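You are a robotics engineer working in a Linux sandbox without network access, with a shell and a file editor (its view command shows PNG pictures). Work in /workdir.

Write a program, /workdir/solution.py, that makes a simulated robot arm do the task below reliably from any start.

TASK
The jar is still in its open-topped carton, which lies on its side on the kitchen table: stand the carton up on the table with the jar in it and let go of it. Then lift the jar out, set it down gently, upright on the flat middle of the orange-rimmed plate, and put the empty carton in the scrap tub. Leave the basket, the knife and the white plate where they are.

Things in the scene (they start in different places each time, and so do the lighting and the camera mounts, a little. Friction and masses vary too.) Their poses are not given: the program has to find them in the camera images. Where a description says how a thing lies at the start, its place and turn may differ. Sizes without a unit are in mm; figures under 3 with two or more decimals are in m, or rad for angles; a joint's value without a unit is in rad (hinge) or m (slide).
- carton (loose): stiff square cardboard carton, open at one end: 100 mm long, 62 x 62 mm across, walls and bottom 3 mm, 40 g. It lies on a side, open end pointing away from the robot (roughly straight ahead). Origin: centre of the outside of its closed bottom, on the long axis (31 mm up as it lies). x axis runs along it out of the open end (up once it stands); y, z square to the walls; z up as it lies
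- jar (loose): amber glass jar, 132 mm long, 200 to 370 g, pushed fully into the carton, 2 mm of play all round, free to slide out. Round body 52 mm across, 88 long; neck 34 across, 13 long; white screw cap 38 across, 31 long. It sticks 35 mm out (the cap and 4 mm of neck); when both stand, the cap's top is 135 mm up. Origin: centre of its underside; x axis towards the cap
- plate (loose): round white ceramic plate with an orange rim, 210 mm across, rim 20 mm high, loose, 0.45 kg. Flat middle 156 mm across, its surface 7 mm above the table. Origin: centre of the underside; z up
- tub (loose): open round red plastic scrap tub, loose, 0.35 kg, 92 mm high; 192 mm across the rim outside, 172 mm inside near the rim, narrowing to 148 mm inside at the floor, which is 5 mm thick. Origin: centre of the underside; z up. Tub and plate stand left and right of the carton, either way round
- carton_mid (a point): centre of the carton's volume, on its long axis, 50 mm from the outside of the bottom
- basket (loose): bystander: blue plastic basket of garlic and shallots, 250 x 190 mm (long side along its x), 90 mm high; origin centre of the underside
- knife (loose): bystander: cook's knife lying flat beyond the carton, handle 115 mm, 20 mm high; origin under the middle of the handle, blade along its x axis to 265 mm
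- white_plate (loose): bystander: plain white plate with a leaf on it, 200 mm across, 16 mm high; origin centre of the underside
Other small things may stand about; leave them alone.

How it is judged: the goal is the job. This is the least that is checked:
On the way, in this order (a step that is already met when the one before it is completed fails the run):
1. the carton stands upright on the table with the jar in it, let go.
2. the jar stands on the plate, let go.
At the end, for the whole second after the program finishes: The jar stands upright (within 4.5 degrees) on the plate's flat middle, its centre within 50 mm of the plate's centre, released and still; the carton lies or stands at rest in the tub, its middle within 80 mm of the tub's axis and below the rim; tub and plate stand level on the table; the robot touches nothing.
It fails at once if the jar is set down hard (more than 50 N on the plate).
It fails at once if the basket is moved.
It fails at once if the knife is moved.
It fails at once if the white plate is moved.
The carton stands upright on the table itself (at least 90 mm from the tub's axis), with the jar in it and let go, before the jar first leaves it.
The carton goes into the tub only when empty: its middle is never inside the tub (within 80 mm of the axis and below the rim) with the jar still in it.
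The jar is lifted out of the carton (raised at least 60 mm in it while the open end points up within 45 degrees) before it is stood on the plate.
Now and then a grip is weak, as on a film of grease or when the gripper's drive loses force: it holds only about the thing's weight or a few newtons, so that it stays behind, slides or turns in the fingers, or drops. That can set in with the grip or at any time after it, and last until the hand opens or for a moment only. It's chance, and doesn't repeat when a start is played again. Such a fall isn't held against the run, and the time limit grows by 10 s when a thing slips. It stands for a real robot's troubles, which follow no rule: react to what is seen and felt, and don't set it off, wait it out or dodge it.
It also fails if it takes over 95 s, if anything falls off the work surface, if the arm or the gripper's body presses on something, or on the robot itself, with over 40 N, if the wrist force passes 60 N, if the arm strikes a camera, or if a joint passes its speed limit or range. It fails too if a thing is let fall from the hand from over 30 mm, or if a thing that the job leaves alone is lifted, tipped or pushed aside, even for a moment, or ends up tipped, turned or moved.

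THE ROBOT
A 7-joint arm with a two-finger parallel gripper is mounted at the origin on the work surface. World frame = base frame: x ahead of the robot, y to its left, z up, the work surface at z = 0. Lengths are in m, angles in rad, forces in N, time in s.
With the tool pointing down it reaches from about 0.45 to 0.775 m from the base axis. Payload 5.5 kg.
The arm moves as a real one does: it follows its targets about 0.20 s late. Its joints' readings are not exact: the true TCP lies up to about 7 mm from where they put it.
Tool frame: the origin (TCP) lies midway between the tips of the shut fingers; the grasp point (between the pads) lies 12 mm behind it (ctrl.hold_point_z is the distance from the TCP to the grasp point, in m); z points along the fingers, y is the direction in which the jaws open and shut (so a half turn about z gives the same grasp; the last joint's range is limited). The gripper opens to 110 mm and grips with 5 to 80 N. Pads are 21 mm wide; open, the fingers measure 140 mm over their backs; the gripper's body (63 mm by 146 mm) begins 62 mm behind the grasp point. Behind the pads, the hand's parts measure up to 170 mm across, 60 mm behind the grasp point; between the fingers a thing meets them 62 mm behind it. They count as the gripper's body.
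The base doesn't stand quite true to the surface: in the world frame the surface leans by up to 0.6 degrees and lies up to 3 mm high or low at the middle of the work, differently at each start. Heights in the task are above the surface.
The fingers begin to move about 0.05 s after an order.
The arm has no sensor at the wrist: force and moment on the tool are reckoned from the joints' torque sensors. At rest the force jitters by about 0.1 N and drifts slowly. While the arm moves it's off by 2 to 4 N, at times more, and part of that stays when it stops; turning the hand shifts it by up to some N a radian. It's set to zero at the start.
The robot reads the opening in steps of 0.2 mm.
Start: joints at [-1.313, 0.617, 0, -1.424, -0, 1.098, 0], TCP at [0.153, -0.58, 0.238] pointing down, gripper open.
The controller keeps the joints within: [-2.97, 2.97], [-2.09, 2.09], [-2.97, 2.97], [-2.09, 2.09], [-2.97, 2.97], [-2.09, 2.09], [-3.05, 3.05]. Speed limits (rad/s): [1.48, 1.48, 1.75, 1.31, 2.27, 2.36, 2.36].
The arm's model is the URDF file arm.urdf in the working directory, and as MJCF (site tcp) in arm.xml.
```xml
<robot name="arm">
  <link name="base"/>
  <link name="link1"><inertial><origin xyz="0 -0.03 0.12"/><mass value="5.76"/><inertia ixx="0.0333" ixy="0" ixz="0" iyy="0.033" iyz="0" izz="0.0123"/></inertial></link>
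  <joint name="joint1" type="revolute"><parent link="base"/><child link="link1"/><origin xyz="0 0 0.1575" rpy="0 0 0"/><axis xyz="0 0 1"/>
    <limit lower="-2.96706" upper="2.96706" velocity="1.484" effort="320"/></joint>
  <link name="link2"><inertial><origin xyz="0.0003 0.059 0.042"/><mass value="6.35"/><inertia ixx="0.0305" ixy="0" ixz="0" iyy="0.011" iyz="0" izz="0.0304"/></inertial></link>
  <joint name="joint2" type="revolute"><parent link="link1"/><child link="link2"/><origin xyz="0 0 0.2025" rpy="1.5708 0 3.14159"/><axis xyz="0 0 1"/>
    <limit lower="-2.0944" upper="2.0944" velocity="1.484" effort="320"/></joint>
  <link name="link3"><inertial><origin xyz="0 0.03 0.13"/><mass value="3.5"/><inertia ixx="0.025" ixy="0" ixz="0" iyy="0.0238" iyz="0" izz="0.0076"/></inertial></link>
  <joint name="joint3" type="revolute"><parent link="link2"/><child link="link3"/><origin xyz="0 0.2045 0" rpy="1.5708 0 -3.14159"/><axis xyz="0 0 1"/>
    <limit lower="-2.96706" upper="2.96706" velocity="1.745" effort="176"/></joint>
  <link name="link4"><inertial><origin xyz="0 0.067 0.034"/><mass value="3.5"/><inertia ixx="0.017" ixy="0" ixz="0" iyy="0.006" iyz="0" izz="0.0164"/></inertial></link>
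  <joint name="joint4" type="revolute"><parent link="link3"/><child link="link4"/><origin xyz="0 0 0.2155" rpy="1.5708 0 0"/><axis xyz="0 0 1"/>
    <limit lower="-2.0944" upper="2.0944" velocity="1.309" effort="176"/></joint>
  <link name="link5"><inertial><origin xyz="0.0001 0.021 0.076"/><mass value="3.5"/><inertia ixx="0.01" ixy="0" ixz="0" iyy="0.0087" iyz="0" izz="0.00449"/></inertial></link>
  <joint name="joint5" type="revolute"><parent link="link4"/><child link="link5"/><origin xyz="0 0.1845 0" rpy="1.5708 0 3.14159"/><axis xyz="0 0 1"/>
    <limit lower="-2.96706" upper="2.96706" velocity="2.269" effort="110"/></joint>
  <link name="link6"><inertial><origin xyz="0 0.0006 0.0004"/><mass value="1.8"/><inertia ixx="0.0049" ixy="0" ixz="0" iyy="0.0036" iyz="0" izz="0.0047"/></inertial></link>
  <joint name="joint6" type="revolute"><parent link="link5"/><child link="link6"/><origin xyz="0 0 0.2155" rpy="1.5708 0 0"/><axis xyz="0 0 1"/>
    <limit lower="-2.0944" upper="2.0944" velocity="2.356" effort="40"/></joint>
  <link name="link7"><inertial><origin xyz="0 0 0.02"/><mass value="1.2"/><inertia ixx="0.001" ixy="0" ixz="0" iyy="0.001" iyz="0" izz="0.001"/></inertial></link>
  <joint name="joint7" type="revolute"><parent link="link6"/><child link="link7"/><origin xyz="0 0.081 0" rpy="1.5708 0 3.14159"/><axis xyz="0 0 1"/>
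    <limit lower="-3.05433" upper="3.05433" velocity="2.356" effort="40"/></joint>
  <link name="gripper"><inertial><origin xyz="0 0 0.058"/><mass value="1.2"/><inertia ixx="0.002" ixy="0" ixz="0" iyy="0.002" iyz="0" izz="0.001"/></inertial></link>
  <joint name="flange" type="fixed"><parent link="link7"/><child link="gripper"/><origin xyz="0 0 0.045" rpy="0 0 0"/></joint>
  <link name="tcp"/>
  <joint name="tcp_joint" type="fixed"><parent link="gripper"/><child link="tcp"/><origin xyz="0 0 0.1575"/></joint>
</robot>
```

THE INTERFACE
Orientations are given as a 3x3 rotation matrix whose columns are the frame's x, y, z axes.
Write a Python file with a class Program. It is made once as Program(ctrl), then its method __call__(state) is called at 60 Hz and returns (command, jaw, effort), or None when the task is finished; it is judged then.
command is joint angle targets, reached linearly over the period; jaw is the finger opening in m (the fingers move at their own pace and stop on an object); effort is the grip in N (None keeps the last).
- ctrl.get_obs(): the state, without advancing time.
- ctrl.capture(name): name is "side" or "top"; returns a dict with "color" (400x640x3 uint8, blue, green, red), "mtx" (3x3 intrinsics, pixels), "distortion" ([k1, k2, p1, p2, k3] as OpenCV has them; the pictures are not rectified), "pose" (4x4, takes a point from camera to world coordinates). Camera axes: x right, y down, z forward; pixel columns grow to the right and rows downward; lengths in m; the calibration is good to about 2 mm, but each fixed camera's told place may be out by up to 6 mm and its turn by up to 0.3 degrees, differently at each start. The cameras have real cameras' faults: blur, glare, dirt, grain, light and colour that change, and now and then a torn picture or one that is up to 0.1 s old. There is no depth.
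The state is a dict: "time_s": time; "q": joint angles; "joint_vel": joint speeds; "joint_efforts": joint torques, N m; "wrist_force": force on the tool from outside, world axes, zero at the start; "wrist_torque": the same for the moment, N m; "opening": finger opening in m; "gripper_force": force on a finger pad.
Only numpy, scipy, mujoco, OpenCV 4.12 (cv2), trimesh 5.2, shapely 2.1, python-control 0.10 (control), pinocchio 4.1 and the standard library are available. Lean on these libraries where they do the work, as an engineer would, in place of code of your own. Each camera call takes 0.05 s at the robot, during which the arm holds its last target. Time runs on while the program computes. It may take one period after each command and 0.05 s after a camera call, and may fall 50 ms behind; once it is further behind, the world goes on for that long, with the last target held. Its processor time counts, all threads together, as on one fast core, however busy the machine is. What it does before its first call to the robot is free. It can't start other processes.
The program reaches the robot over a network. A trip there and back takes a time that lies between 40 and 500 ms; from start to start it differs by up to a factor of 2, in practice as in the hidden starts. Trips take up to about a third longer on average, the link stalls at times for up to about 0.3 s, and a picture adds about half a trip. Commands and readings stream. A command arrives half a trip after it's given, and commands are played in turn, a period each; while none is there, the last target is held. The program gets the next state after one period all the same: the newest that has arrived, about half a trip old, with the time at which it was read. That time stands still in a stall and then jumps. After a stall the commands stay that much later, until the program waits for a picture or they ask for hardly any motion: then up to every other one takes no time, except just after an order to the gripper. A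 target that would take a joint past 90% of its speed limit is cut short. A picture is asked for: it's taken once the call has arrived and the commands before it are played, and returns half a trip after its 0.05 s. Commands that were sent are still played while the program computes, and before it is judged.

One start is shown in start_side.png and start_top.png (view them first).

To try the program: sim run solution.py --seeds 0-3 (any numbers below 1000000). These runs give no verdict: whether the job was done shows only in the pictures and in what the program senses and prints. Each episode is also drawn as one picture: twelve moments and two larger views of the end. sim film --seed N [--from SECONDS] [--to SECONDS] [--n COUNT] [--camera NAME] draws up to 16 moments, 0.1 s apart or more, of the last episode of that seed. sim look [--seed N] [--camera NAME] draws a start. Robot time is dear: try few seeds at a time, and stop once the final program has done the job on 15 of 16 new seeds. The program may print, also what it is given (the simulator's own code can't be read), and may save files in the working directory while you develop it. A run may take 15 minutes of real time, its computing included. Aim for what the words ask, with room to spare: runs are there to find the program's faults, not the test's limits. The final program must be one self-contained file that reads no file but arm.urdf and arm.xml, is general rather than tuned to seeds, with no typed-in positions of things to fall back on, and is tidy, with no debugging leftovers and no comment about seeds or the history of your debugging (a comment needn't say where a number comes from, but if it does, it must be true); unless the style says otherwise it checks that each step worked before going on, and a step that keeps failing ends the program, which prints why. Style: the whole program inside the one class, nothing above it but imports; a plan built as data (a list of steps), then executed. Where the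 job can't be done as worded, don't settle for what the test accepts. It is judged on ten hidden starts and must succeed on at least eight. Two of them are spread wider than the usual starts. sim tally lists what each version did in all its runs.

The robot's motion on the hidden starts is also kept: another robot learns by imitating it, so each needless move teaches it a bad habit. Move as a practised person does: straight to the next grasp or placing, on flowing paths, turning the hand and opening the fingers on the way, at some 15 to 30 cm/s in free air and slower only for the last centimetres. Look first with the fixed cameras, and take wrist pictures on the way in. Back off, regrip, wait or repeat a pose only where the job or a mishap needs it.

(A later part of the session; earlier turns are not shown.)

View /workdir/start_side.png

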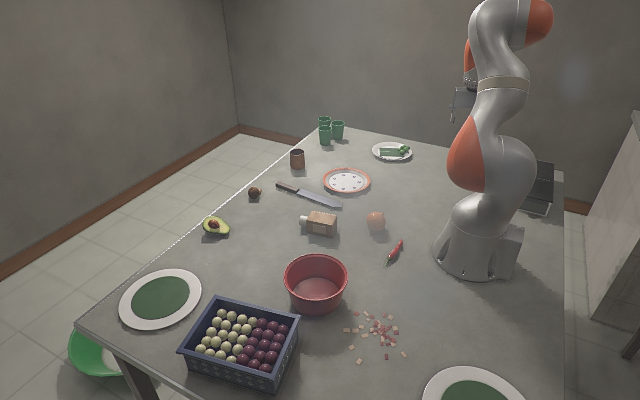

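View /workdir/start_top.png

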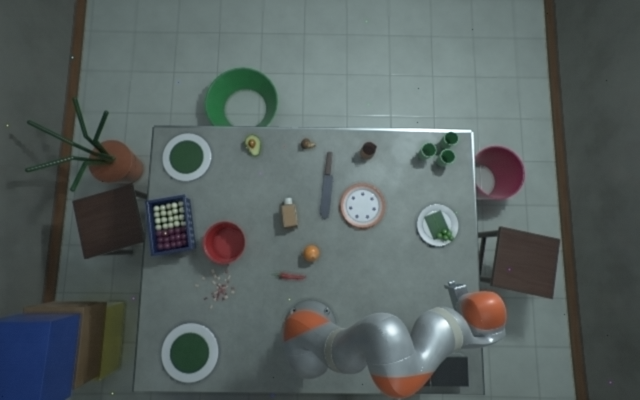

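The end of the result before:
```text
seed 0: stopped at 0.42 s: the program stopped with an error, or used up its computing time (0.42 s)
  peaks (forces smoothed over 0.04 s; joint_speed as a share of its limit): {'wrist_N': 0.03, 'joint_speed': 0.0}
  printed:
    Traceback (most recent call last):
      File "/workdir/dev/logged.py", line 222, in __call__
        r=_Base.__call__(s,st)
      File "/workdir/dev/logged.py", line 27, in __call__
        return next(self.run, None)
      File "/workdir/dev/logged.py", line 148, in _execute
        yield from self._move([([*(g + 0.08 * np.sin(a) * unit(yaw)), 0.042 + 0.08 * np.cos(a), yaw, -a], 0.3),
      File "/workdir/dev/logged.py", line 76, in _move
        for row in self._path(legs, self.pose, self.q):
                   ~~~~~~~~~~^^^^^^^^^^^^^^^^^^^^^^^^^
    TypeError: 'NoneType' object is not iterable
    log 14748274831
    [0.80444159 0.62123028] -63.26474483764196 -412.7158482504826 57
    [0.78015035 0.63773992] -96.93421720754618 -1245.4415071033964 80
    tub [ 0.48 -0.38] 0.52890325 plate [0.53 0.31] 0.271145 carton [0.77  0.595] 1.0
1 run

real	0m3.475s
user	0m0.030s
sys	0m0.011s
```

```bash
cd /workdir; sed -i 's/ \* ramp(red, 0.45, 0.3) - 1/ * ramp(red, 0.45, 0.3) * ramp(red, -0.08, -0.02) - 1/' solution.py
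cat > dev/off.py <<'E'
import sys,pickle,glob,numpy as np,time,cv2
sys.path.insert(0,'.')
from solution import Program
ims=[]
for f in sorted(glob.glob('data/cap_*.pkl')):
    o=dict(pickle.load(open(f,'rb'))[:2])
    class C:
        hold_point_z=.0125
        capture=staticmethod(lambda n:o[n])
    p=Program(C);t=time.process_time();p(dict(q=np.array([-1.313,.617,0,-1.424,0,1.098,0])));print(time.process_time()-t)
    ims.append(np.vstack([p._view('top')['card'][120:300,160:460],p._view('side')['card'][120:340,180:480]]))
cv2.imwrite('/tmp/a.png',(np.vstack([np.hstack(ims[:4]),np.hstack(ims[4:8])])+1)*127)
E
python dev/off.py
```

View /tmp/a.png

```text
[ 0.49913641 -0.01915905] 16.241676421291043 -218.16069026624456 44
[ 0.5000279  -0.02717316] 17.113297608606512 -429.49871207989895 46
tub [ 0.565 -0.32 ] 0.5261912 plate [0.375 0.37 ] 0.26199862 carton [ 0.5  -0.02] 0.79214424
0.06929807499999985
[ 0.56056357 -0.1013832 ] 6.107843872159377 -202.27474556273106 41
[ 0.56346037 -0.09776762] 4.602101157761465 -313.6726377763 42
tub [0.42  0.415] 0.50959074 plate [ 0.435 -0.28 ] 0.30441225 carton [ 0.565 -0.1  ] 0.7383622
0.061231167000000086
[ 5.72723853e-01 -4.21079093e-04] 4.368393713186375 -275.2940023281995 39
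[0.57634007 0.00957525] 3.8897190858597672 -519.2772359625966 43
tub [ 0.515 -0.38 ] 0.52998817 plate [0.495 0.43 ] 0.41438234 carton [5.65000000e-01 6.66133815e-16] 0.9143746
0.05798635799999996
[ 0.48737085 -0.13038567] -24.482446113893022 -215.1894169678875 49
[ 0.47862471 -0.1210978 ] -24.655822101724766 -428.12022487836725 47
tub [ 0.48 -0.38] 0.52890325 plate [0.53 0.31] 0.271145 carton [ 0.485 -0.13 ] 0.7841153
0.07711021000000007
[0.57283321 0.08825155] -0.15884831026877128 -247.27624965111414 51
[0.57548683 0.08983173] -4.124181880601471 -417.7615404596516 53
tub [ 0.44 -0.25] 0.5344377 plate [0.515 0.36 ] 0.37273824 carton [0.57  0.085] 0.86891097
0.07942892900000009
[ 0.57836469 -0.09561118] -22.48287646656633 -264.18973555611626 49
[ 0.57982678 -0.08758374] -23.721526009523547 -425.2928447064231 41
tub [ 0.46  -0.425] 0.5331142 plate [0.535 0.29 ] 0.268708 carton [ 0.575 -0.095] 0.89526355
0.07451313100000001
[0.47322739 0.06526538] 5.232280276197139 -269.6270630764026 53
[0.47936434 0.06339092] 8.06833348841054 -520.7564461006839 38
tub [ 0.48  -0.245] 0.5346877 plate [0.535 0.385] 0.34016147 carton [0.48  0.065] 0.8878866
0.07675564999999995
[ 0.55448337 -0.04374401] -26.061704558680233 -269.86749872506834 61
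[ 0.56189446 -0.03833334] -25.173040557045244 -463.78651228628905 49
tub [0.405 0.44 ] 0.51557523 plate [ 0.425 -0.27 ] 0.3591813 carton [ 0.55 -0.04] 0.8842361
0.07689006999999992
[ WARN:0@1.447] global loadsave.cpp:1063 imwrite_ Unsupported depth image for selected encoder is fallbacked to CV_8U.
```

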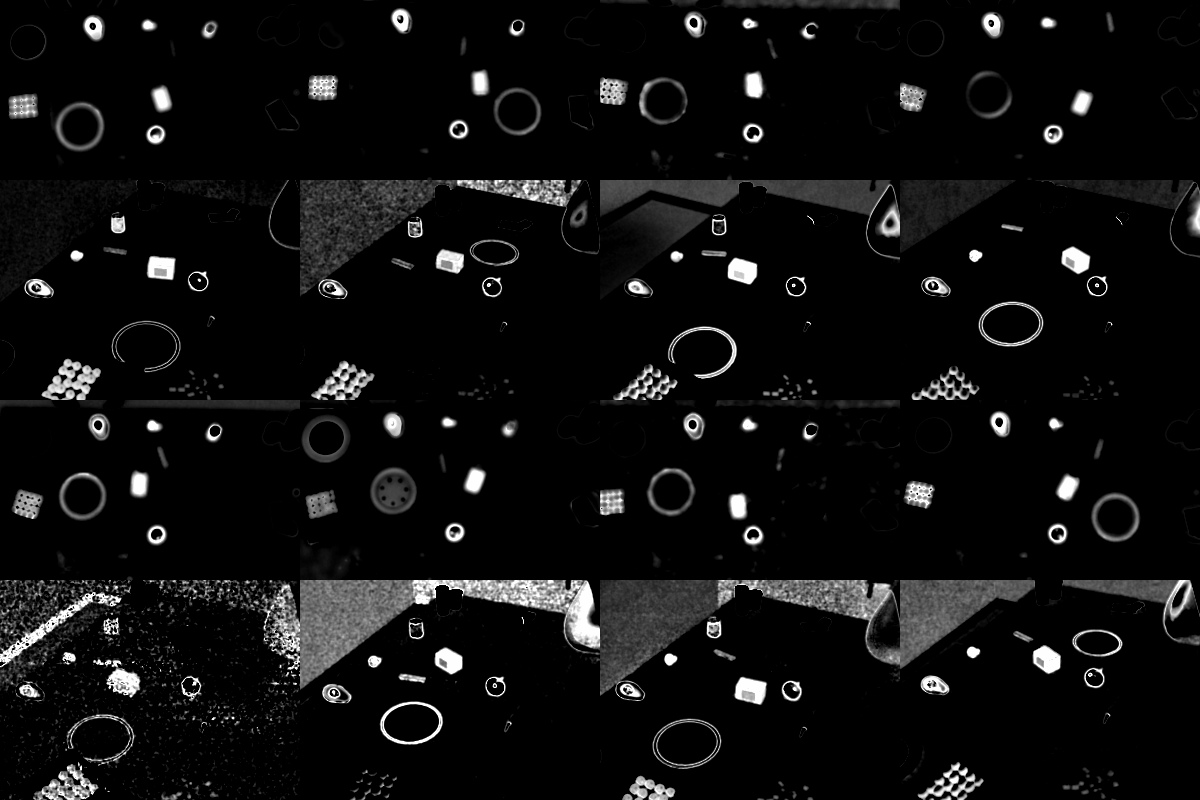

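```bash
cd /workdir; cat solution.py dev/logger.py > dev/logged.py; time sim run dev/logged.py --seeds 0
```

```text
seed 0: ran (31.89 s)
  peaks (forces smoothed over 0.04 s; joint_speed as a share of its limit): {'wrist_N': 47.15, 'joint_speed': 0.69}
  printed:
    log 14769781804
    [ 0.48737085 -0.13038567] -24.482446113893022 -215.1894169678875 49
    [ 0.47862471 -0.1210978 ] -24.655822101724766 -428.12022487836725 47
    tub [ 0.48 -0.38] 0.52890325 plate [0.53 0.31] 0.271145 carton [ 0.485 -0.13 ] 0.7841153
    touch 0.065 0.06984950643909661 0.06549999999999996
    touch 0.128 0.13031400212732666 0.12524999999999997
    touch 0.085 0.08350256064907197 0.07624999999999997
seed 0 drawn, picture: /workdir/pics/film_10_0.png
1 run

real	1m19.991s
user	0m0.027s
sys	0m0.017s
```

```bash
cd /workdir; python -c "import matplotlib" ; cat > dev/trace.py <<'E'
import sys,pickle,numpy as np,mujoco,glob
m=mujoco.MjModel.from_xml_path('arm.xml');d=mujoco.MjData(m)
def fk(q):
    d.qpos[:]=q;mujoco.mj_kinematics(m,d);R=d.site_xmat[0].reshape(3,3);return (d.site_xpos[0]-.0125*R[:,2])*1000
log,pics=pickle.load(open(glob.glob('data/run_*%s.pkl'%sys.argv[1])[0],'rb'))
step=int(sys.argv[2]); a,b=(float(sys.argv[3]),float(sys.argv[4])) if len(sys.argv)>3 else (0,999)
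f=lambda v,p=1:' '.join(('%%6.%df'%p)%x for x in v)
for i,(s,c,tag,dt) in enumerate(log):
    if c and (i%step==0 or dt>.02) and a<=s['time_s']<=b: print('%5.2f %-8s cmd %s | %s F %s T %s o %.1f/%.0f g %.1f %s'%(s['time_s'],tag[:8],f(fk(c[0])),f(fk(s['q'])),f(s['wrist_force']),f(s['wrist_torque'],2),s['opening']*1e3,c[1]*1e3,s['gripper_force'],'cpu %.2f'%dt if dt>.02 else ''))
E
python dev/trace.py 9781804 8
```

View /workdir/pics/film_10_0.png

```text
 0.00 approach cmd  153.0 -580.2  250.0 |  153.0 -580.2  250.0 F    0.0    0.0    0.0 T  -0.00  -0.00  -0.00 o 110.5/110 g 0.0 cpu 0.07
 0.50 approach cmd  155.4 -579.4  249.4 |  153.0 -580.2  250.0 F    0.0   -0.1    0.0 T  -0.01  -0.00   0.00 o 110.5/110 g 0.0 
 0.64 approach cmd  173.8 -573.2  244.6 |  153.2 -580.1  250.0 F   -0.3   -0.2    0.4 T  -0.04   0.00   0.01 o 110.0/110 g 0.0 
 0.78 approach cmd  207.7 -560.0  235.7 |  157.3 -578.8  248.9 F   -3.4    0.3   -0.0 T   0.08   0.32  -0.03 o 110.0/110 g 0.0 
 0.91 approach cmd  242.9 -543.6  226.2 |  171.2 -574.2  245.3 F   -2.9   -0.7   -0.2 T  -0.09   0.27   0.01 o 110.0/110 g 0.0 
 1.03 approach cmd  276.9 -524.9  216.6 |  194.1 -565.6  239.3 F   -2.2    0.1    0.8 T  -0.04   0.25  -0.01 o 110.0/110 g 0.0 
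 1.16 approach cmd  309.7 -504.1  207.0 |  223.7 -553.0  231.4 F   -1.9   -0.8    1.0 T  -0.19   0.29   0.04 o 110.0/110 g 0.0 
 1.29 approach cmd  341.0 -481.2  197.4 |  257.2 -536.3  222.1 F   -2.6   -1.1    0.6 T  -0.30   0.35   0.07 o 110.0/110 g 0.0 
 1.44 approach cmd  370.7 -456.2  187.8 |  294.5 -514.3  211.5 F   -0.8   -0.5    0.9 T  -0.26   0.04   0.02 o 110.0/110 g 0.0 
 1.58 approach cmd  398.8 -429.3  178.1 |  328.4 -491.0  201.3 F   -0.7    0.2    0.6 T  -0.27  -0.02  -0.00 o 110.0/110 g 0.0 
 1.71 approach cmd  424.9 -400.7  168.4 |  356.9 -468.4  192.3 F   -1.9   -0.6    0.7 T  -0.41   0.15   0.09 o 110.0/110 g 0.0 
 1.84 approach cmd  449.1 -370.4  158.6 |  385.8 -442.4  182.6 F   -3.1   -0.4    0.7 T  -0.41   0.23   0.10 o 110.0/110 g 0.0 
 1.98 approach cmd  471.3 -338.5  148.9 |  412.9 -414.6  172.9 F   -1.8   -0.2    1.4 T  -0.35   0.01   0.02 o 110.0/110 g 0.0 
 2.11 approach cmd  491.2 -305.2  139.1 |  438.0 -385.0  163.2 F   -2.2   -0.1    0.4 T  -0.44  -0.10   0.06 o 110.0/110 g 0.0 
 2.23 approach cmd  508.9 -270.7  129.2 |  458.4 -357.9  154.7 F   -3.4   -1.1    1.5 T  -0.58   0.10   0.20 o 110.0/110 g 0.0 
 2.37 approach cmd  524.2 -235.1  119.4 |  480.9 -323.3  144.3 F   -3.2   -1.6    0.7 T  -0.68  -0.08   0.26 o 110.0/110 g 0.0 
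 2.52 approach cmd  536.9 -198.6  109.5 |  502.1 -285.1  133.2 F   -2.6   -1.2    2.3 T  -0.55  -0.08   0.17 o 110.0/110 g 0.0 
 2.64 approach cmd  543.6 -167.5   99.3 |  517.4 -252.2  124.0 F   -2.0   -1.2    2.4 T  -0.56  -0.19   0.18 o 110.0/110 g 0.0 
 2.77 approach cmd  539.0 -153.4   88.3 |  531.3 -216.3  114.1 F   -3.0   -0.1    1.9 T  -0.45  -0.11   0.09 o 110.0/110 g 0.0 
 2.90 approach cmd  528.9 -148.2   77.0 |  539.4 -185.7  104.5 F   -0.9    0.3    2.2 T  -0.47  -0.35   0.11 o 110.0/110 g 0.0 
 3.04 approach cmd  518.6 -143.5   65.7 |  539.3 -163.3   93.1 F   -1.1    1.5    2.8 T  -0.34  -0.37  -0.05 o 110.0/110 g 0.0 
 3.17 approach cmd  508.3 -138.9   54.4 |  532.5 -152.9   82.0 F   -2.7   -0.6    2.8 T  -0.49  -0.22   0.17 o 110.0/110 g 0.0 
 3.31 approach cmd  499.8 -135.2   45.3 |  523.3 -146.5   70.8 F   -3.0   -1.3    1.6 T  -0.55  -0.37   0.22 o 110.0/110 g 0.0 
 3.44 approach cmd  496.8 -133.9   42.1 |  513.4 -141.4   59.7 F   -3.9   -1.0    2.6 T  -0.52  -0.16   0.20 o 110.0/110 g 0.0 
 3.57 approach cmd  496.6 -133.8   42.0 |  505.0 -137.5   50.6 F   -4.0   -1.1    1.9 T  -0.53  -0.23   0.20 o 110.0/110 g 0.0 
 3.72 close    cmd  496.6 -133.8   42.0 |  499.2 -134.9   44.6 F   -3.3   -0.8    1.2 T  -0.53  -0.41   0.19 o 110.0/0 g 0.0 
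 3.84 close    cmd  496.6 -133.8   42.0 |  497.5 -134.2   42.9 F   -3.3   -1.6    2.2 T  -0.57  -0.30   0.25 o 95.8/0 g 0.0 
 3.98 close    cmd  496.6 -133.8   42.0 |  496.9 -134.0   42.4 F   -0.7   -2.9    7.1 T  -0.60   0.07   0.20 o 62.3/0 g 24.7 
 4.10 close    cmd  496.6 -133.8   42.0 |  496.9 -134.0   42.3 F    0.5   -3.6   10.0 T  -0.55   0.27   0.24 o 62.3/0 g 24.7 
 4.24 close    cmd  496.6 -133.8   42.0 |  496.9 -134.0   42.4 F    1.1   -3.7   10.9 T  -0.54   0.28   0.22 o 62.3/0 g 24.7 
 4.38 close    cmd  496.6 -133.8   42.0 |  496.9 -134.0   42.3 F    1.5   -3.7   10.9 T  -0.53   0.27   0.22 o 62.3/0 g 24.7 
 4.50 close    cmd  496.6 -133.8   42.0 |  496.9 -134.0   42.3 F    1.6   -3.7   11.0 T  -0.54   0.27   0.21 o 62.3/0 g 24.7 
 4.64 stand    cmd  496.6 -133.8   42.0 |  496.9 -134.0   42.3 F    1.6   -3.8   11.0 T  -0.52   0.27   0.21 o 62.3/0 g 24.7 
 4.78 stand    cmd  496.7 -133.8   43.3 |  496.9 -133.9   42.3 F    1.4   -3.7   10.9 T  -0.52   0.27   0.20 o 62.3/0 g 24.7 
 4.89 stand    cmd  497.1 -133.9   53.1 |  496.9 -133.9   42.4 F    1.4   -3.3    8.7 T  -0.59   0.07   0.19 o 62.3/0 g 24.7 
 5.04 stand    cmd  499.8 -135.1   67.5 |  496.7 -133.8   44.1 F   -2.8   -1.4   -2.8 T  -0.77  -0.83   0.17 o 62.3/0 g 24.7 
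 5.18 stand    cmd  508.0 -138.8   75.6 |  497.4 -134.1   52.8 F   -4.7   -1.9   -2.6 T  -0.81  -0.52   0.28 o 62.3/0 g 24.7 
 5.31 stand    cmd  518.3 -143.4   81.2 |  500.1 -135.2   62.9 F   -2.5   -0.6   -3.6 T  -0.61  -0.91   0.07 o 62.3/0 g 24.7 
 5.44 stand    cmd  528.6 -148.2   86.7 |  506.5 -138.1   71.4 F   -4.0   -1.9   -1.9 T  -0.74  -0.43   0.23 o 62.3/0 g 24.7 
 5.58 stand    cmd  538.9 -152.9   92.3 |  515.3 -142.1   77.7 F   -3.9   -0.3   -2.9 T  -0.42  -0.25  -0.00 o 62.3/0 g 24.7 
 5.71 stand    cmd  549.1 -157.6   96.7 |  525.2 -146.7   83.4 F   -3.1   -1.2   -3.2 T  -0.41  -0.15   0.02 o 62.3/0 g 24.7 
 5.83 stand    cmd  559.0 -162.1   97.2 |  534.8 -151.1   88.4 F   -4.1    0.0   -4.0 T  -0.12   0.24  -0.13 o 62.3/0 g 24.7 
 5.97 stand    cmd  568.7 -166.4   95.2 |  545.1 -155.8   92.8 F   -4.7   -0.9   -2.8 T  -0.18   0.68  -0.14 o 62.3/0 g 24.7 
 6.11 stand    cmd  578.3 -170.7   93.1 |  555.9 -160.7   94.3 F   -5.0   -0.3   -4.1 T   0.06   0.97  -0.21 o 62.3/0 g 24.7 
 6.24 stand    cmd  587.9 -175.1   91.0 |  565.9 -165.1   93.2 F   -5.4   -0.6   -5.7 T   0.11   1.30  -0.26 o 62.3/0 g 24.7 
 6.36 stand    cmd  597.5 -179.5   89.1 |  574.5 -168.9   91.6 F   -4.2   -1.4   -4.9 T   0.06   1.37  -0.26 o 62.3/0 g 24.7 
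 6.50 stand    cmd  604.4 -182.8   88.1 |  585.0 -173.6   89.3 F   -5.1   -1.4   -5.7 T   0.17   1.82  -0.37 o 62.3/0 g 24.7 
 6.64 stand    cmd  606.4 -183.8   88.0 |  595.0 -178.1   87.3 F   -4.1   -0.6   -6.7 T   0.50   2.01  -0.31 o 62.3/0 g 24.7 
 6.77 touch    cmd  606.4 -183.8   88.0 |  601.5 -181.2   86.7 F   -4.6   -1.7   -8.2 T   0.50   2.30  -0.44 o 62.3/0 g 24.7 
 6.91 touch    cmd  606.4 -183.8   87.7 |  604.7 -183.0   87.1 F   -4.1   -0.4   -6.5 T   0.56   2.17  -0.32 o 62.3/0 g 24.7 
 7.04 touch    cmd  606.5 -183.8   86.5 |  605.8 -183.5   87.5 F   -3.9   -1.4   -7.3 T   0.55   2.34  -0.43 o 62.3/0 g 24.7 
 7.17 touch    cmd  606.5 -183.8   84.5 |  606.1 -183.7   87.3 F   -4.0   -0.6   -6.9 T   0.60   2.29  -0.36 o 62.3/0 g 24.7 
 7.32 touch    cmd  606.5 -183.8   82.5 |  606.2 -183.7   86.1 F   -3.1   -1.5   -7.3 T   0.55   2.23  -0.37 o 62.3/0 g 24.7 
 7.44 touch    cmd  606.5 -183.8   80.5 |  606.3 -183.7   84.6 F   -2.9   -2.0   -7.5 T   0.48   2.21  -0.40 o 62.3/0 g 24.7 
 7.58 touch    cmd  606.5 -183.8   78.5 |  606.3 -183.8   82.7 F   -2.2   -0.8   -7.0 T   0.59   2.09  -0.24 o 62.3/0 g 24.7 
 7.70 touch    cmd  606.5 -183.8   76.5 |  606.3 -183.8   80.9 F   -2.1   -0.6   -7.1 T   0.66   2.08  -0.19 o 62.3/0 g 24.7 
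 7.83 touch    cmd  606.5 -183.8   74.5 |  606.3 -183.8   78.9 F   -2.2   -0.7   -6.6 T   0.60   2.05  -0.22 o 62.3/0 g 24.7 
 7.97 touch    cmd  606.5 -183.8   72.5 |  606.3 -183.8   76.9 F   -2.6   -1.4   -6.8 T   0.51   2.10  -0.31 o 62.3/0 g 24.7 
 8.11 touch    cmd  606.5 -183.8   70.5 |  606.3 -183.8   74.8 F   -2.0   -0.7   -6.6 T   0.59   2.02  -0.22 o 62.3/0 g 24.7 
 8.22 touch    cmd  606.5 -183.8   68.5 |  606.3 -183.8   73.1 F   -3.1   -1.3   -5.9 T   0.48   2.13  -0.34 o 62.3/0 g 24.7 
 8.38 touch    cmd  606.5 -183.8   66.5 |  606.3 -183.7   70.8 F   -3.4   -2.0   -6.2 T   0.36   2.15  -0.44 o 62.3/0 g 24.7 
 8.51 touched  cmd  606.5 -183.8   65.5 |  606.6 -184.1   69.4 F  -10.2   -5.1   11.5 T  -0.40   0.95  -0.93 o 62.1/0 g 24.7 
 8.64 touched  cmd  606.5 -183.8   65.5 |  606.9 -184.7   68.0 F  -14.9  -11.1   21.1 T  -1.56   0.37  -1.87 o 61.9/0 g 24.9 
 8.78 touched  cmd  606.5 -183.8   65.5 |  606.9 -185.2   67.2 F  -20.9  -12.5   28.6 T  -2.39   0.19  -2.48 o 61.8/0 g 25.0 
 8.85 open     cmd  606.5 -183.8   65.5 |  607.0 -185.3   67.0 F  -20.8  -11.9   31.7 T  -2.36  -0.20  -2.46 o 61.8/90 g 24.9 cpu 0.04
 9.28 open     cmd  606.5 -183.8   65.5 |  607.1 -185.3   66.9 F  -20.1  -12.0   32.3 T  -2.45  -0.30  -2.49 o 61.9/90 g 24.9 
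 9.41 open     cmd  606.5 -183.8   65.5 |  606.7 -184.6   66.1 F   -4.2   -1.6   -3.0 T   0.29   1.80  -0.47 o 68.6/90 g 0.0 
 9.54 open     cmd  606.5 -183.8   65.5 |  606.5 -183.8   65.5 F   -3.5   -2.3   -3.3 T   0.25   1.74  -0.47 o 88.5/90 g 0.0 
 9.67 open     cmd  606.5 -183.8   65.5 |  606.5 -183.8   65.5 F   -3.9   -2.4   -3.2 T   0.25   1.75  -0.49 o 90.0/90 g 0.0 
 9.81 tocap    cmd  606.5 -183.8   65.6 |  606.5 -183.8   65.5 F   -3.7   -2.5   -3.1 T   0.24   1.75  -0.49 o 90.0/90 g 0.0 
 9.93 tocap    cmd  607.4 -184.1   67.6 |  606.5 -183.8   65.5 F   -3.3   -2.4   -3.1 T   0.23   1.73  -0.49 o 90.0/90 g 0.0 
10.07 tocap    cmd  609.0 -184.6   74.1 |  606.5 -183.8   65.5 F   -3.8   -2.3   -3.2 T   0.26   1.75  -0.46 o 90.0/90 g 0.0 
10.22 tocap    cmd  610.6 -185.1   82.8 |  607.0 -184.0   66.7 F   -4.1   -2.2   -4.5 T   0.27   1.76  -0.45 o 90.0/90 g 0.0 
10.34 tocap    cmd  612.2 -185.6   91.8 |  608.5 -184.5   70.1 F   -4.6   -1.3   -3.7 T   0.31   1.73  -0.40 o 90.0/90 g 0.0 
10.47 tocap    cmd  613.8 -186.0  101.1 |  610.5 -185.1   76.0 F   -3.0   -0.2   -3.5 T   0.43   1.48  -0.23 o 90.0/90 g 0.0 
10.61 tocap    cmd  615.3 -186.5  110.5 |  612.6 -185.7   84.4 F   -3.3   -1.4   -2.2 T   0.16   1.24  -0.25 o 90.0/90 g 0.0 
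10.74 tocap    cmd  616.5 -186.9  119.0 |  614.3 -186.3   93.2 F   -4.3   -0.5   -2.3 T   0.27   1.28  -0.25 o 90.0/90 g 0.0 
10.88 tocap    cmd  616.9 -187.0  123.5 |  615.9 -186.7  102.5 F   -4.9   -0.7   -2.0 T   0.12   1.22  -0.27 o 90.0/90 g 0.0 
11.01 tocap    cmd  617.0 -187.0  124.0 |  617.0 -187.0  111.6 F   -3.5   -1.4   -1.7 T  -0.03   0.84  -0.19 o 90.0/90 g 0.0 
11.14 close    cmd  617.0 -187.0  124.0 |  617.4 -187.1  118.8 F   -4.6   -1.5   -0.2 T  -0.14   0.89  -0.20 o 90.0/0 g 0.0 
11.28 close    cmd  617.0 -187.0  124.0 |  617.2 -187.1  122.3 F   -5.7   -1.5   -1.5 T  -0.16   0.95  -0.20 o 89.5/0 g 0.0 
11.41 close    cmd  617.0 -187.0  124.0 |  617.1 -187.0  123.5 F   -5.0   -1.0   -1.5 T  -0.07   0.85  -0.19 o 47.8/0 g 0.0 
11.53 close    cmd  617.0 -187.0  124.0 |  616.9 -187.0  123.7 F   -5.0   -0.8   -4.8 T  -0.06   0.76  -0.17 o 38.0/0 g 14.9 
11.68 close    cmd  617.0 -187.0  124.0 |  616.9 -187.0  123.8 F   -4.2    0.3   -3.2 T   0.18   0.67  -0.17 o 37.7/0 g 15.0 
11.79 close    cmd  617.0 -187.0  124.0 |  616.9 -187.0  123.9 F   -4.4   -0.7   -4.6 T  -0.04   0.68  -0.16 o 37.7/0 g 15.0 
11.93 close    cmd  617.0 -187.0  124.0 |  616.9 -187.0  123.9 F   -4.4   -0.7   -4.4 T  -0.04   0.66  -0.15 o 37.7/0 g 15.0 
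12.07 close    cmd  617.0 -187.0  124.0 |  616.9 -187.0  123.9 F   -4.2   -1.0   -4.4 T  -0.04   0.66  -0.15 o 37.7/0 g 15.0 
12.21 carry    cmd  617.0 -187.0  124.4 |  616.9 -187.0  123.9 F   -4.6   -0.7   -4.3 T  -0.03   0.66  -0.15 o 37.7/0 g 15.0 
12.33 carry    cmd  617.1 -187.0  132.2 |  616.9 -187.0  123.9 F   -4.2   -0.6   -4.4 T  -0.03   0.66  -0.16 o 37.7/0 g 15.0 
12.47 carry    cmd  617.2 -187.1  154.0 |  616.8 -187.0  125.1 F   -3.9   -1.0   -5.7 T  -0.12   0.57  -0.12 o 37.7/0 g 15.0 
12.60 carry    cmd  617.2 -187.1  180.6 |  616.8 -186.9  132.4 F   -3.7   -0.5   -6.2 T  -0.04   0.61  -0.14 o 37.7/0 g 15.0 
12.74 carry    cmd  617.2 -187.1  207.3 |  617.1 -187.0  151.6 F   -4.0   -0.2   -5.0 T   0.02   0.64  -0.16 o 37.7/0 g 15.0 
12.87 carry    cmd  617.2 -186.8  233.7 |  617.4 -187.1  174.0 F   -4.9   -1.6   -4.5 T  -0.23   0.77  -0.14 o 37.7/0 g 15.0 
12.99 carry    cmd  616.2 -178.6  253.9 |  617.5 -187.1  197.3 F   -4.8   -1.1   -4.9 T  -0.11   0.78  -0.16 o 37.7/0 g 15.0 
13.14 carry    cmd  612.7 -152.8  259.9 |  617.4 -186.2  225.7 F   -3.9   -3.1   -4.1 T  -0.37   0.62  -0.12 o 37.7/0 g 15.0 
13.27 carry    cmd  607.1 -120.3  259.8 |  616.5 -178.9  244.6 F   -4.5   -4.5   -3.3 T  -0.55   0.71  -0.13 o 37.7/0 g 15.0 
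13.41 carry    cmd  604.7  -88.0  257.0 |  613.5 -156.8  255.3 F   -5.3   -1.6   -2.9 T  -0.14   0.90  -0.22 o 37.7/0 g 15.0 
13.54 carry    cmd  607.4  -55.7  250.8 |  609.3 -128.8  258.2 F   -4.3   -1.5   -4.2 T  -0.15   0.61  -0.13 o 37.7/0 g 15.0 
13.67 carry    cmd  609.8  -23.2  243.8 |  607.0 -100.3  257.0 F   -4.7   -0.7   -2.9 T  -0.11   0.75  -0.17 o 37.7/0 g 15.0 
13.80 carry    cmd  610.6    9.4  236.9 |  607.8  -68.6  252.5 F   -4.6   -2.4   -3.0 T  -0.36   0.69  -0.14 o 37.7/0 g 15.0 
13.94 carry    cmd  609.5   42.0  229.9 |  609.7  -34.4  245.9 F   -6.9   -1.6   -4.3 T  -0.22   1.10  -0.29 o 37.7/0 g 15.0 
14.07 carry    cmd  606.8   74.5  223.0 |  610.6   -4.0  239.5 F   -5.2   -2.9   -3.9 T  -0.49   0.86  -0.20 o 37.7/0 g 15.0 
14.21 carry    cmd  602.3  106.8  216.1 |  610.1   30.6  232.2 F   -4.9   -2.0   -4.4 T  -0.27   0.83  -0.22 o 37.7/0 g 15.0 
14.34 carry    cmd  596.1  138.8  209.1 |  607.9   63.1  225.3 F   -4.8   -3.1   -4.2 T  -0.48   0.78  -0.21 o 37.7/0 g 15.0 
14.47 carry    cmd  588.2  170.4  202.2 |  604.3   93.5  218.8 F   -4.5   -3.1   -3.4 T  -0.50   0.77  -0.21 o 37.7/0 g 15.0 
14.60 carry    cmd  578.6  201.6  195.3 |  598.8  125.6  211.8 F   -4.4   -3.5   -4.0 T  -0.61   0.75  -0.20 o 37.7/0 g 15.0 
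14.72 carry    cmd  567.4  232.2  188.3 |  592.1  155.4  205.3 F   -5.3   -4.2   -4.0 T  -0.64   0.88  -0.25 o 37.7/0 g 15.0 
14.87 carry    cmd  554.6  262.2  181.4 |  582.7  188.8  198.0 F   -5.2   -4.1   -4.1 T  -0.69   0.84  -0.25 o 37.7/0 g 15.0 
15.01 carry    cmd  540.8  290.3  174.2 |  571.5  221.5  190.6 F   -5.0   -3.6   -3.7 T  -0.56   0.81  -0.25 o 37.7/0 g 15.0 
15.13 carry    cmd  531.7  307.1  164.7 |  560.0  249.9  184.1 F   -6.4   -4.3   -4.2 T  -0.73   1.05  -0.33 o 37.7/0 g 15.0 
15.28 carry    cmd  530.0  310.0  154.3 |  546.2  279.6  176.4 F   -5.3   -3.1   -3.9 T  -0.58   0.85  -0.27 o 37.7/0 g 15.0 
15.41 carry    cmd  530.0  310.0  150.2 |  536.4  298.5  167.4 F   -6.9   -2.6   -4.3 T  -0.49   1.09  -0.33 o 37.7/0 g 15.0 
15.53 touch    cmd  530.0  310.0  150.0 |  532.3  305.9  159.1 F   -5.7   -4.4   -5.2 T  -0.75   0.88  -0.29 o 37.7/0 g 15.0 cpu 0.03
15.93 touch    cmd  530.0  310.0  150.0 |  530.0  309.8  150.1 F   -5.3   -3.1   -4.3 T  -0.47   0.88  -0.28 o 37.7/0 g 15.0 
16.05 touch    cmd  530.0  310.0  149.8 |  529.9  309.9  149.9 F   -5.5   -3.2   -4.0 T  -0.49   0.88  -0.29 o 37.7/0 g 15.0 
16.19 touch    cmd  530.0  310.0  148.7 |  529.9  309.9  149.9 F   -5.0   -3.1   -4.0 T  -0.49   0.87  -0.28 o 37.7/0 g 15.0 
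16.32 touch    cmd  530.0  310.0  146.7 |  529.9  309.9  149.6 F   -5.9   -3.1   -3.5 T  -0.52   0.95  -0.31 o 37.7/0 g 15.0 
16.40 touch    cmd  530.0  310.0  144.7 |  529.9  310.0  149.1 F   -6.1   -3.6   -3.8 T  -0.56   0.99  -0.32 o 37.7/0 g 15.0 
16.59 touch    cmd  530.1  310.0  142.7 |  529.9  310.0  147.2 F   -5.1   -3.5   -4.1 T  -0.53   0.84  -0.27 o 37.7/0 g 15.0 
16.73 touch    cmd  530.1  310.0  140.7 |  530.0  310.0  145.7 F   -5.6   -3.2   -4.5 T  -0.50   0.94  -0.30 o 37.7/0 g 15.0 
16.86 touch    cmd  530.1  310.0  138.7 |  530.0  310.0  144.0 F   -5.2   -3.6   -4.1 T  -0.55   0.86  -0.28 o 37.7/0 g 15.0 
16.99 touch    cmd  530.0  310.0  136.7 |  530.0  310.0  142.0 F   -4.9   -5.1   -3.9 T  -0.80   0.80  -0.28 o 37.7/0 g 15.0 
17.12 touch    cmd  530.0  310.0  134.7 |  530.0  310.0  140.2 F   -5.1   -4.1   -2.9 T  -0.70   0.83  -0.29 o 37.7/0 g 15.0 
17.26 touch    cmd  530.0  310.0  132.7 |  530.0  310.0  138.1 F   -5.5   -4.6   -3.9 T  -0.74   0.92  -0.31 o 37.7/0 g 15.0 
17.39 touch    cmd  530.0  310.0  130.7 |  529.9  310.0  136.1 F   -4.9   -5.4   -3.8 T  -0.85   0.85  -0.30 o 37.7/0 g 15.0 
17.52 touch    cmd  530.0  310.0  128.7 |  529.9  310.0  134.1 F   -6.2   -5.9   -4.7 T  -0.94   1.03  -0.34 o 37.7/0 g 15.0 
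17.66 touch    cmd  530.0  310.0  126.7 |  529.9  310.0  132.1 F   -6.8   -5.4   -5.3 T  -0.83   1.13  -0.37 o 37.7/0 g 15.0 
17.78 touched  cmd  530.1  310.0  125.2 |  529.9  310.0  130.2 F   -7.1   -4.7    3.6 T  -0.78   1.26  -0.35 o 37.7/0 g 15.0 
17.93 touched  cmd  530.1  310.0  125.2 |  530.1  310.0  128.3 F   -5.5   -5.1    3.3 T  -0.85   0.96  -0.30 o 37.7/0 g 15.0 
18.05 touched  cmd  530.1  310.0  125.2 |  530.2  310.0  126.6 F   -4.0   -4.9    4.4 T  -0.85   0.68  -0.25 o 37.7/0 g 15.0 
18.18 open     cmd  530.1  310.0  125.2 |  530.2  310.0  125.8 F   -3.8   -4.7    3.9 T  -0.80   0.68  -0.25 o 37.7/90 g 15.0 
18.32 open     cmd  530.1  310.0  125.2 |  530.2  310.0  125.5 F   -4.3   -4.4    0.5 T  -0.72   0.78  -0.28 o 38.3/90 g 0.0 
18.38 open     cmd  530.1  310.0  125.2 |  530.1  310.0  125.4 F   -5.3   -4.3   -0.1 T  -0.74   0.87  -0.28 o 49.2/90 g 0.0 
18.59 open     cmd  530.1  310.0  125.2 |  530.1  310.0  125.3 F   -5.0   -4.6    0.4 T  -0.77   0.83  -0.28 o 89.3/90 g 0.0 
18.68 tocarton cmd  530.1  310.0  125.2 |  530.1  310.0  125.3 F   -4.9   -4.5    0.2 T  -0.76   0.84  -0.29 o 89.8/90 g 0.0 cpu 0.04
19.19 tocarton cmd  530.1  310.0  125.3 |  530.0  310.0  125.2 F   -5.0   -4.6    0.1 T  -0.77   0.83  -0.28 o 90.0/90 g 0.0 
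19.32 tocarton cmd  530.1  310.1  130.1 |  530.1  310.0  125.3 F   -4.9   -4.4   -0.0 T  -0.76   0.84  -0.28 o 90.0/90 g 0.0 
19.44 tocarton cmd  530.2  310.1  148.9 |  530.0  310.0  125.5 F   -4.8   -4.5   -0.5 T  -0.77   0.80  -0.28 o 90.0/90 g 0.0 
19.59 tocarton cmd  531.4  308.3  173.6 |  530.0  310.0  130.4 F   -4.8   -3.0   -2.1 T  -0.46   0.80  -0.26 o 90.0/90 g 0.0 
19.73 tocarton cmd  541.4  292.4  186.3 |  530.2  310.0  145.1 F   -5.4   -3.8   -1.1 T  -0.64   0.87  -0.28 o 90.0/90 g 0.0 
19.86 tocarton cmd  559.8  260.6  185.5 |  532.1  307.7  165.3 F   -6.6   -2.4   -0.3 T  -0.48   1.03  -0.31 o 90.0/90 g 0.0 
19.99 tocarton cmd  577.6  225.0  182.3 |  540.3  294.8  179.2 F   -5.8   -1.3    1.5 T  -0.41   0.91  -0.27 o 90.0/90 g 0.0 
20.12 tocarton cmd  593.1  188.2  179.2 |  555.4  269.1  183.3 F   -6.0   -2.5    0.8 T  -0.49   0.98  -0.30 o 90.0/90 g 0.0 
20.26 tocarton cmd  606.2  150.6  176.1 |  572.3  236.5  182.5 F   -5.0   -2.7   -0.8 T  -0.45   0.89  -0.27 o 90.0/90 g 0.0 
20.39 tocarton cmd  616.9  112.2  173.0 |  588.1  201.0  180.1 F   -4.5   -1.7    0.8 T  -0.31   0.79  -0.23 o 90.0/90 g 0.0 
20.52 tocarton cmd  625.1   73.1  170.0 |  601.2  166.2  177.3 F   -6.0   -2.5    0.0 T  -0.40   0.99  -0.28 o 90.0/90 g 0.0 
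20.66 tocarton cmd  630.8   33.7  166.9 |  613.5  125.7  174.1 F   -4.3   -1.9   -0.4 T  -0.30   0.74  -0.21 o 90.0/90 g 0.0 
20.79 tocarton cmd  634.1   -6.1  163.8 |  622.6   86.9  171.0 F   -4.7   -2.4    0.2 T  -0.37   0.81  -0.22 o 90.0/90 g 0.0 
20.93 tocarton cmd  634.8  -45.9  160.8 |  629.1   47.6  168.0 F   -5.8   -1.3   -1.7 T  -0.14   0.96  -0.27 o 90.0/90 g 0.0 
21.06 tocarton cmd  633.0  -85.8  157.8 |  633.2    7.9  164.9 F   -5.5   -2.0   -0.6 T  -0.27   0.96  -0.24 o 90.0/90 g 0.0 
21.19 tocarton cmd  628.7 -125.4  154.7 |  634.8  -31.9  161.9 F   -3.8   -1.1    0.1 T  -0.14   0.70  -0.18 o 90.0/90 g 0.0 
21.32 tocarton cmd  622.3 -162.7  150.8 |  634.0  -69.3  159.0 F   -4.9    0.2   -0.3 T   0.01   0.84  -0.23 o 90.0/90 g 0.0 
21.46 tocarton cmd  617.8 -183.8  140.0 |  630.5 -111.5  155.8 F   -4.9   -0.7   -1.0 T  -0.05   0.82  -0.21 o 90.0/90 g 0.0 
21.58 tocarton cmd  617.1 -187.1  121.4 |  625.5 -146.1  151.9 F   -4.6   -2.3    0.7 T  -0.24   0.72  -0.16 o 90.0/90 g 0.0 
21.71 tocarton cmd  617.1 -187.0  101.5 |  620.9 -170.5  143.6 F   -5.2   -2.4    0.4 T  -0.14   0.81  -0.19 o 90.0/90 g 0.0 
21.86 tocarton cmd  617.0 -187.0   85.6 |  618.3 -182.7  126.5 F   -4.8   -3.1    0.2 T  -0.39   0.79  -0.13 o 90.0/90 g 0.0 
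21.99 tocarton cmd  617.0 -187.0   80.2 |  617.6 -185.9  108.2 F   -4.5   -1.1   -0.2 T  -0.12   0.76  -0.17 o 90.0/90 g 0.0 
22.08 close    cmd  617.0 -187.0   80.0 |  617.3 -186.6   96.7 F   -4.1   -1.1   -0.9 T  -0.14   0.67  -0.13 o 90.0/0 g 0.0 cpu 0.03
22.61 close    cmd  617.0 -187.0   80.0 |  617.0 -187.0   80.1 F   -4.3   -0.5   -0.1 T  -0.09   0.69  -0.14 o 90.0/0 g 0.0 
22.75 close    cmd  617.0 -187.0   80.0 |  617.0 -187.0   80.0 F   -3.9   -0.6   -0.4 T  -0.09   0.65  -0.13 o 88.3/0 g 0.0 
22.87 close    cmd  617.0 -187.0   80.0 |  617.0 -187.0   80.0 F   -3.7   -0.6    0.1 T  -0.10   0.66  -0.15 o 61.9/0 g 15.0 
23.02 close    cmd  617.0 -187.0   80.0 |  617.0 -187.0   80.0 F   -4.0   -0.7    0.5 T  -0.11   0.67  -0.14 o 61.9/0 g 15.0 
23.14 close    cmd  617.0 -187.0   80.0 |  617.0 -187.0   80.0 F   -4.0   -0.6    0.2 T  -0.11   0.68  -0.13 o 61.9/0 g 15.0 
23.28 close    cmd  617.0 -187.0   80.0 |  617.0 -187.0   80.0 F   -4.2   -0.8    0.4 T  -0.10   0.69  -0.14 o 61.9/0 g 15.0 
23.42 close    cmd  617.0 -187.0   80.0 |  617.0 -187.0   80.0 F   -4.3   -0.6    0.3 T  -0.09   0.70  -0.15 o 61.9/0 g 15.0 
23.55 close    cmd  617.0 -187.0   80.0 |  617.0 -187.0   80.0 F   -4.2   -0.7    0.6 T  -0.10   0.71  -0.14 o 61.9/0 g 15.0 
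23.68 totub    cmd  617.0 -187.0   80.8 |  617.0 -187.0   80.0 F   -4.2   -0.7    0.7 T  -0.10   0.72  -0.14 o 61.9/0 g 15.0 
23.81 totub    cmd  617.1 -187.0   92.8 |  616.9 -187.0   80.0 F   -4.2   -0.6   -0.6 T  -0.08   0.67  -0.14 o 61.9/0 g 15.0 
23.94 totub    cmd  617.3 -187.1  121.7 |  616.9 -187.0   81.7 F   -3.8    0.2   -1.5 T   0.06   0.67  -0.17 o 61.9/0 g 15.0 
24.06 totub    cmd  617.3 -187.1  155.0 |  616.9 -187.0   88.4 F   -4.3   -1.5   -4.8 T  -0.16   0.64  -0.12 o 61.9/0 g 15.0 
24.06 totub    cmd  615.4 -190.8  185.0 |  616.9 -187.0   88.4 F   -4.3   -1.5   -4.8 T  -0.16   0.64  -0.12 o 61.9/0 g 15.0 
24.35 totub    cmd  605.0 -211.8  199.9 |  617.6 -187.2  129.9 F   -3.1   -1.6    0.3 T  -0.24   0.51  -0.08 o 61.9/0 g 15.0 
24.48 totub    cmd  586.5 -245.5  202.7 |  617.2 -187.1  140.8 F   -5.5   -0.2   -3.9 T  -0.00   0.88  -0.20 o 61.9/0 g 15.0 
24.61 totub    cmd  565.2 -279.3  204.4 |  617.0 -188.1  161.6 F   -3.4    0.6   -1.3 T   0.02   0.64  -0.15 o 61.9/0 g 15.0 
24.74 totub    cmd  541.7 -311.7  206.1 |  612.8 -197.2  183.8 F   -4.1    1.3   -0.2 T   0.13   0.74  -0.19 o 61.9/0 g 15.0 
24.88 totub    cmd  516.2 -342.4  207.8 |  600.2 -221.6  196.6 F   -4.5    0.7   -0.2 T   0.03   0.83  -0.20 o 61.9/0 g 15.0 
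25.01 totub    cmd  492.1 -368.2  206.1 |  583.8 -250.4  201.4 F   -3.7   -0.7   -0.7 T  -0.09   0.59  -0.12 o 61.9/0 g 15.0 
25.15 totub    cmd  481.1 -379.2  190.6 |  561.5 -284.9  204.3 F   -3.3    0.2   -1.5 T   0.14   0.53  -0.15 o 61.9/0 g 15.0 
25.28 totub    cmd  480.2 -380.2  164.8 |  537.9 -316.6  206.2 F   -3.4   -0.5    0.0 T  -0.02   0.61  -0.12 o 61.9/0 g 15.0 
25.42 totub    cmd  480.2 -380.2  138.2 |  513.2 -346.0  206.9 F   -3.4   -0.5    0.8 T   0.01   0.50  -0.10 o 61.9/0 g 15.0 
25.55 totub    cmd  480.1 -380.1  115.2 |  493.9 -366.8  200.4 F   -4.8   -2.3    1.1 T  -0.15   0.65  -0.08 o 61.9/0 g 15.0 
25.68 totub    cmd  480.0 -380.0  105.7 |  484.7 -376.2  183.1 F   -4.6   -1.2    1.1 T  -0.16   0.68  -0.08 o 61.9/0 g 15.0 
25.78 touch    cmd  480.0 -380.0  105.0 |  482.2 -378.8  165.7 F   -3.5   -0.1    0.9 T  -0.05   0.61  -0.08 o 61.9/0 g 15.0 
25.78 touch    cmd  480.0 -380.0  104.8 |  482.2 -378.8  165.7 F   -3.5   -0.1    0.9 T  -0.05   0.61  -0.08 o 61.9/0 g 15.0 
26.08 touch    cmd  480.0 -380.0  103.7 |  480.2 -380.0  117.0 F   -3.3   -0.0   -1.9 T  -0.01   0.52  -0.08 o 61.9/0 g 15.0 
26.22 touch    cmd  480.0 -380.0  101.7 |  480.0 -380.0  108.7 F   -3.9   -0.6   -2.3 T  -0.09   0.59  -0.06 o 61.9/0 g 15.0 
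26.33 touch    cmd  480.0 -380.0   99.7 |  480.0 -380.0  106.0 F   -3.8   -0.5   -1.4 T  -0.04   0.61  -0.08 o 61.9/0 g 15.0 
26.48 touch    cmd  480.0 -380.0   97.7 |  480.0 -380.0  103.8 F   -4.0   -1.0   -0.6 T  -0.16   0.66  -0.06 o 61.9/0 g 15.0 
26.62 touch    cmd  480.0 -380.0   95.7 |  480.0 -380.0  101.9 F   -4.0   -1.1   -1.4 T  -0.16   0.63  -0.06 o 61.9/0 g 15.0 
26.74 touch    cmd  480.0 -380.0   93.7 |  480.0 -380.0  100.0 F   -3.5   -0.8   -1.1 T  -0.14   0.54  -0.05 o 61.9/0 g 15.0 
26.88 touch    cmd  480.0 -380.0   91.7 |  480.0 -380.0   98.1 F   -3.5   -1.3   -0.7 T  -0.22   0.58  -0.04 o 61.9/0 g 15.0 
26.92 touch    cmd  480.0 -380.0   89.7 |  480.0 -380.0   97.4 F   -3.5   -1.1   -0.9 T  -0.17   0.57  -0.05 o 61.9/0 g 15.0 
27.15 touch    cmd  480.0 -380.0   87.7 |  480.1 -380.0   94.0 F   -2.4   -0.4   -1.0 T  -0.04   0.39  -0.06 o 61.9/0 g 15.0 
27.28 touch    cmd  480.0 -380.0   85.8 |  480.0 -380.0   92.5 F   -2.1    0.5   -1.1 T   0.10   0.29  -0.07 o 61.9/0 g 15.0 
27.42 touch    cmd  480.0 -380.0   83.8 |  480.0 -380.0   91.0 F   -2.1    0.3   -0.3 T   0.05   0.34  -0.07 o 61.9/0 g 15.0 
27.55 touch    cmd  480.0 -380.0   81.8 |  480.0 -380.0   89.1 F   -3.1    0.5   -0.1 T   0.09   0.50  -0.10 o 61.9/0 g 15.0 
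27.68 touch    cmd  480.0 -380.0   79.8 |  480.0 -380.0   87.2 F   -3.5    0.3   -1.0 T   0.07   0.57  -0.11 o 61.9/0 g 15.0 
27.82 touch    cmd  480.0 -380.0   77.8 |  480.0 -380.0   85.2 F   -3.9   -0.3   -0.6 T  -0.05   0.66  -0.09 o 61.9/0 g 15.0 
27.94 touched  cmd  480.0 -380.0   76.3 |  480.1 -380.1   83.5 F   -8.5    0.1   19.3 T   0.26   1.57  -0.08 o 61.9/0 g 15.0 
28.08 touched  cmd  480.0 -380.0   76.3 |  480.3 -380.4   82.1 F   -8.2    2.1   31.8 T   0.48   1.56   0.01 o 61.9/0 g 15.0 
28.22 touched  cmd  480.0 -380.0   76.3 |  480.6 -380.6   80.3 F   -6.9    0.4   31.3 T   0.20   1.16   0.00 o 61.9/0 g 15.0 
28.34 open     cmd  480.0 -380.0   76.3 |  480.7 -380.7   78.6 F   -4.3   -0.3   31.1 T   0.03   0.76   0.03 o 61.9/85 g 15.0 
28.42 open     cmd  480.0 -380.0   76.3 |  480.7 -380.7   78.0 F   -4.1   -0.2   30.9 T   0.10   0.63   0.03 o 61.9/85 g 15.0 
28.42 open     cmd  480.0 -380.0   76.3 |  480.7 -380.7   78.0 F   -4.1   -0.2   30.9 T   0.10   0.63   0.03 o 61.9/85 g 15.0 
28.74 open     cmd  480.0 -380.0   76.3 |  480.0 -380.0   76.3 F   -2.3   -0.1   -0.4 T   0.03   0.34  -0.07 o 84.8/85 g 0.0 
28.88 open     cmd  480.0 -380.0   76.3 |  480.0 -380.0   76.3 F   -2.1    0.0   -0.3 T   0.04   0.35  -0.06 o 84.9/85 g 0.0 
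29.02 open     cmd  480.1 -380.1   81.1 |  480.0 -380.0   76.2 F   -2.1    0.2   -0.1 T   0.03   0.36  -0.06 o 84.9/85 g 0.0 
29.14 open     cmd  480.2 -380.1   99.9 |  480.0 -380.0   76.3 F   -2.1   -0.0   -0.3 T   0.02   0.36  -0.06 o 84.9/85 g 0.0 
29.28 open     cmd  480.2 -380.2  126.2 |  480.0 -380.0   76.6 F   -2.2   -0.1   -1.5 T   0.04   0.34  -0.07 o 84.9/85 g 0.0 
29.42 open     cmd  480.2 -380.2  152.9 |  480.0 -380.0   81.4 F   -2.6   -0.2   -2.6 T   0.00   0.39  -0.07 o 84.9/85 g 0.0 
29.54 open     cmd  480.2 -380.1  178.9 |  480.1 -380.1   95.0 F   -4.4    1.4   -2.1 T   0.22   0.69  -0.16 o 84.9/85 g 0.0 
29.68 open     cmd  480.0 -380.0  196.2 |  480.4 -380.3  118.7 F   -2.4    0.7   -1.6 T   0.15   0.33  -0.09 o 84.9/85 g 0.0 
29.82 open     cmd  480.0 -380.0  200.0 |  480.5 -380.4  145.7 F   -2.9    0.3   -0.2 T   0.02   0.47  -0.08 o 84.9/85 g 0.0
```

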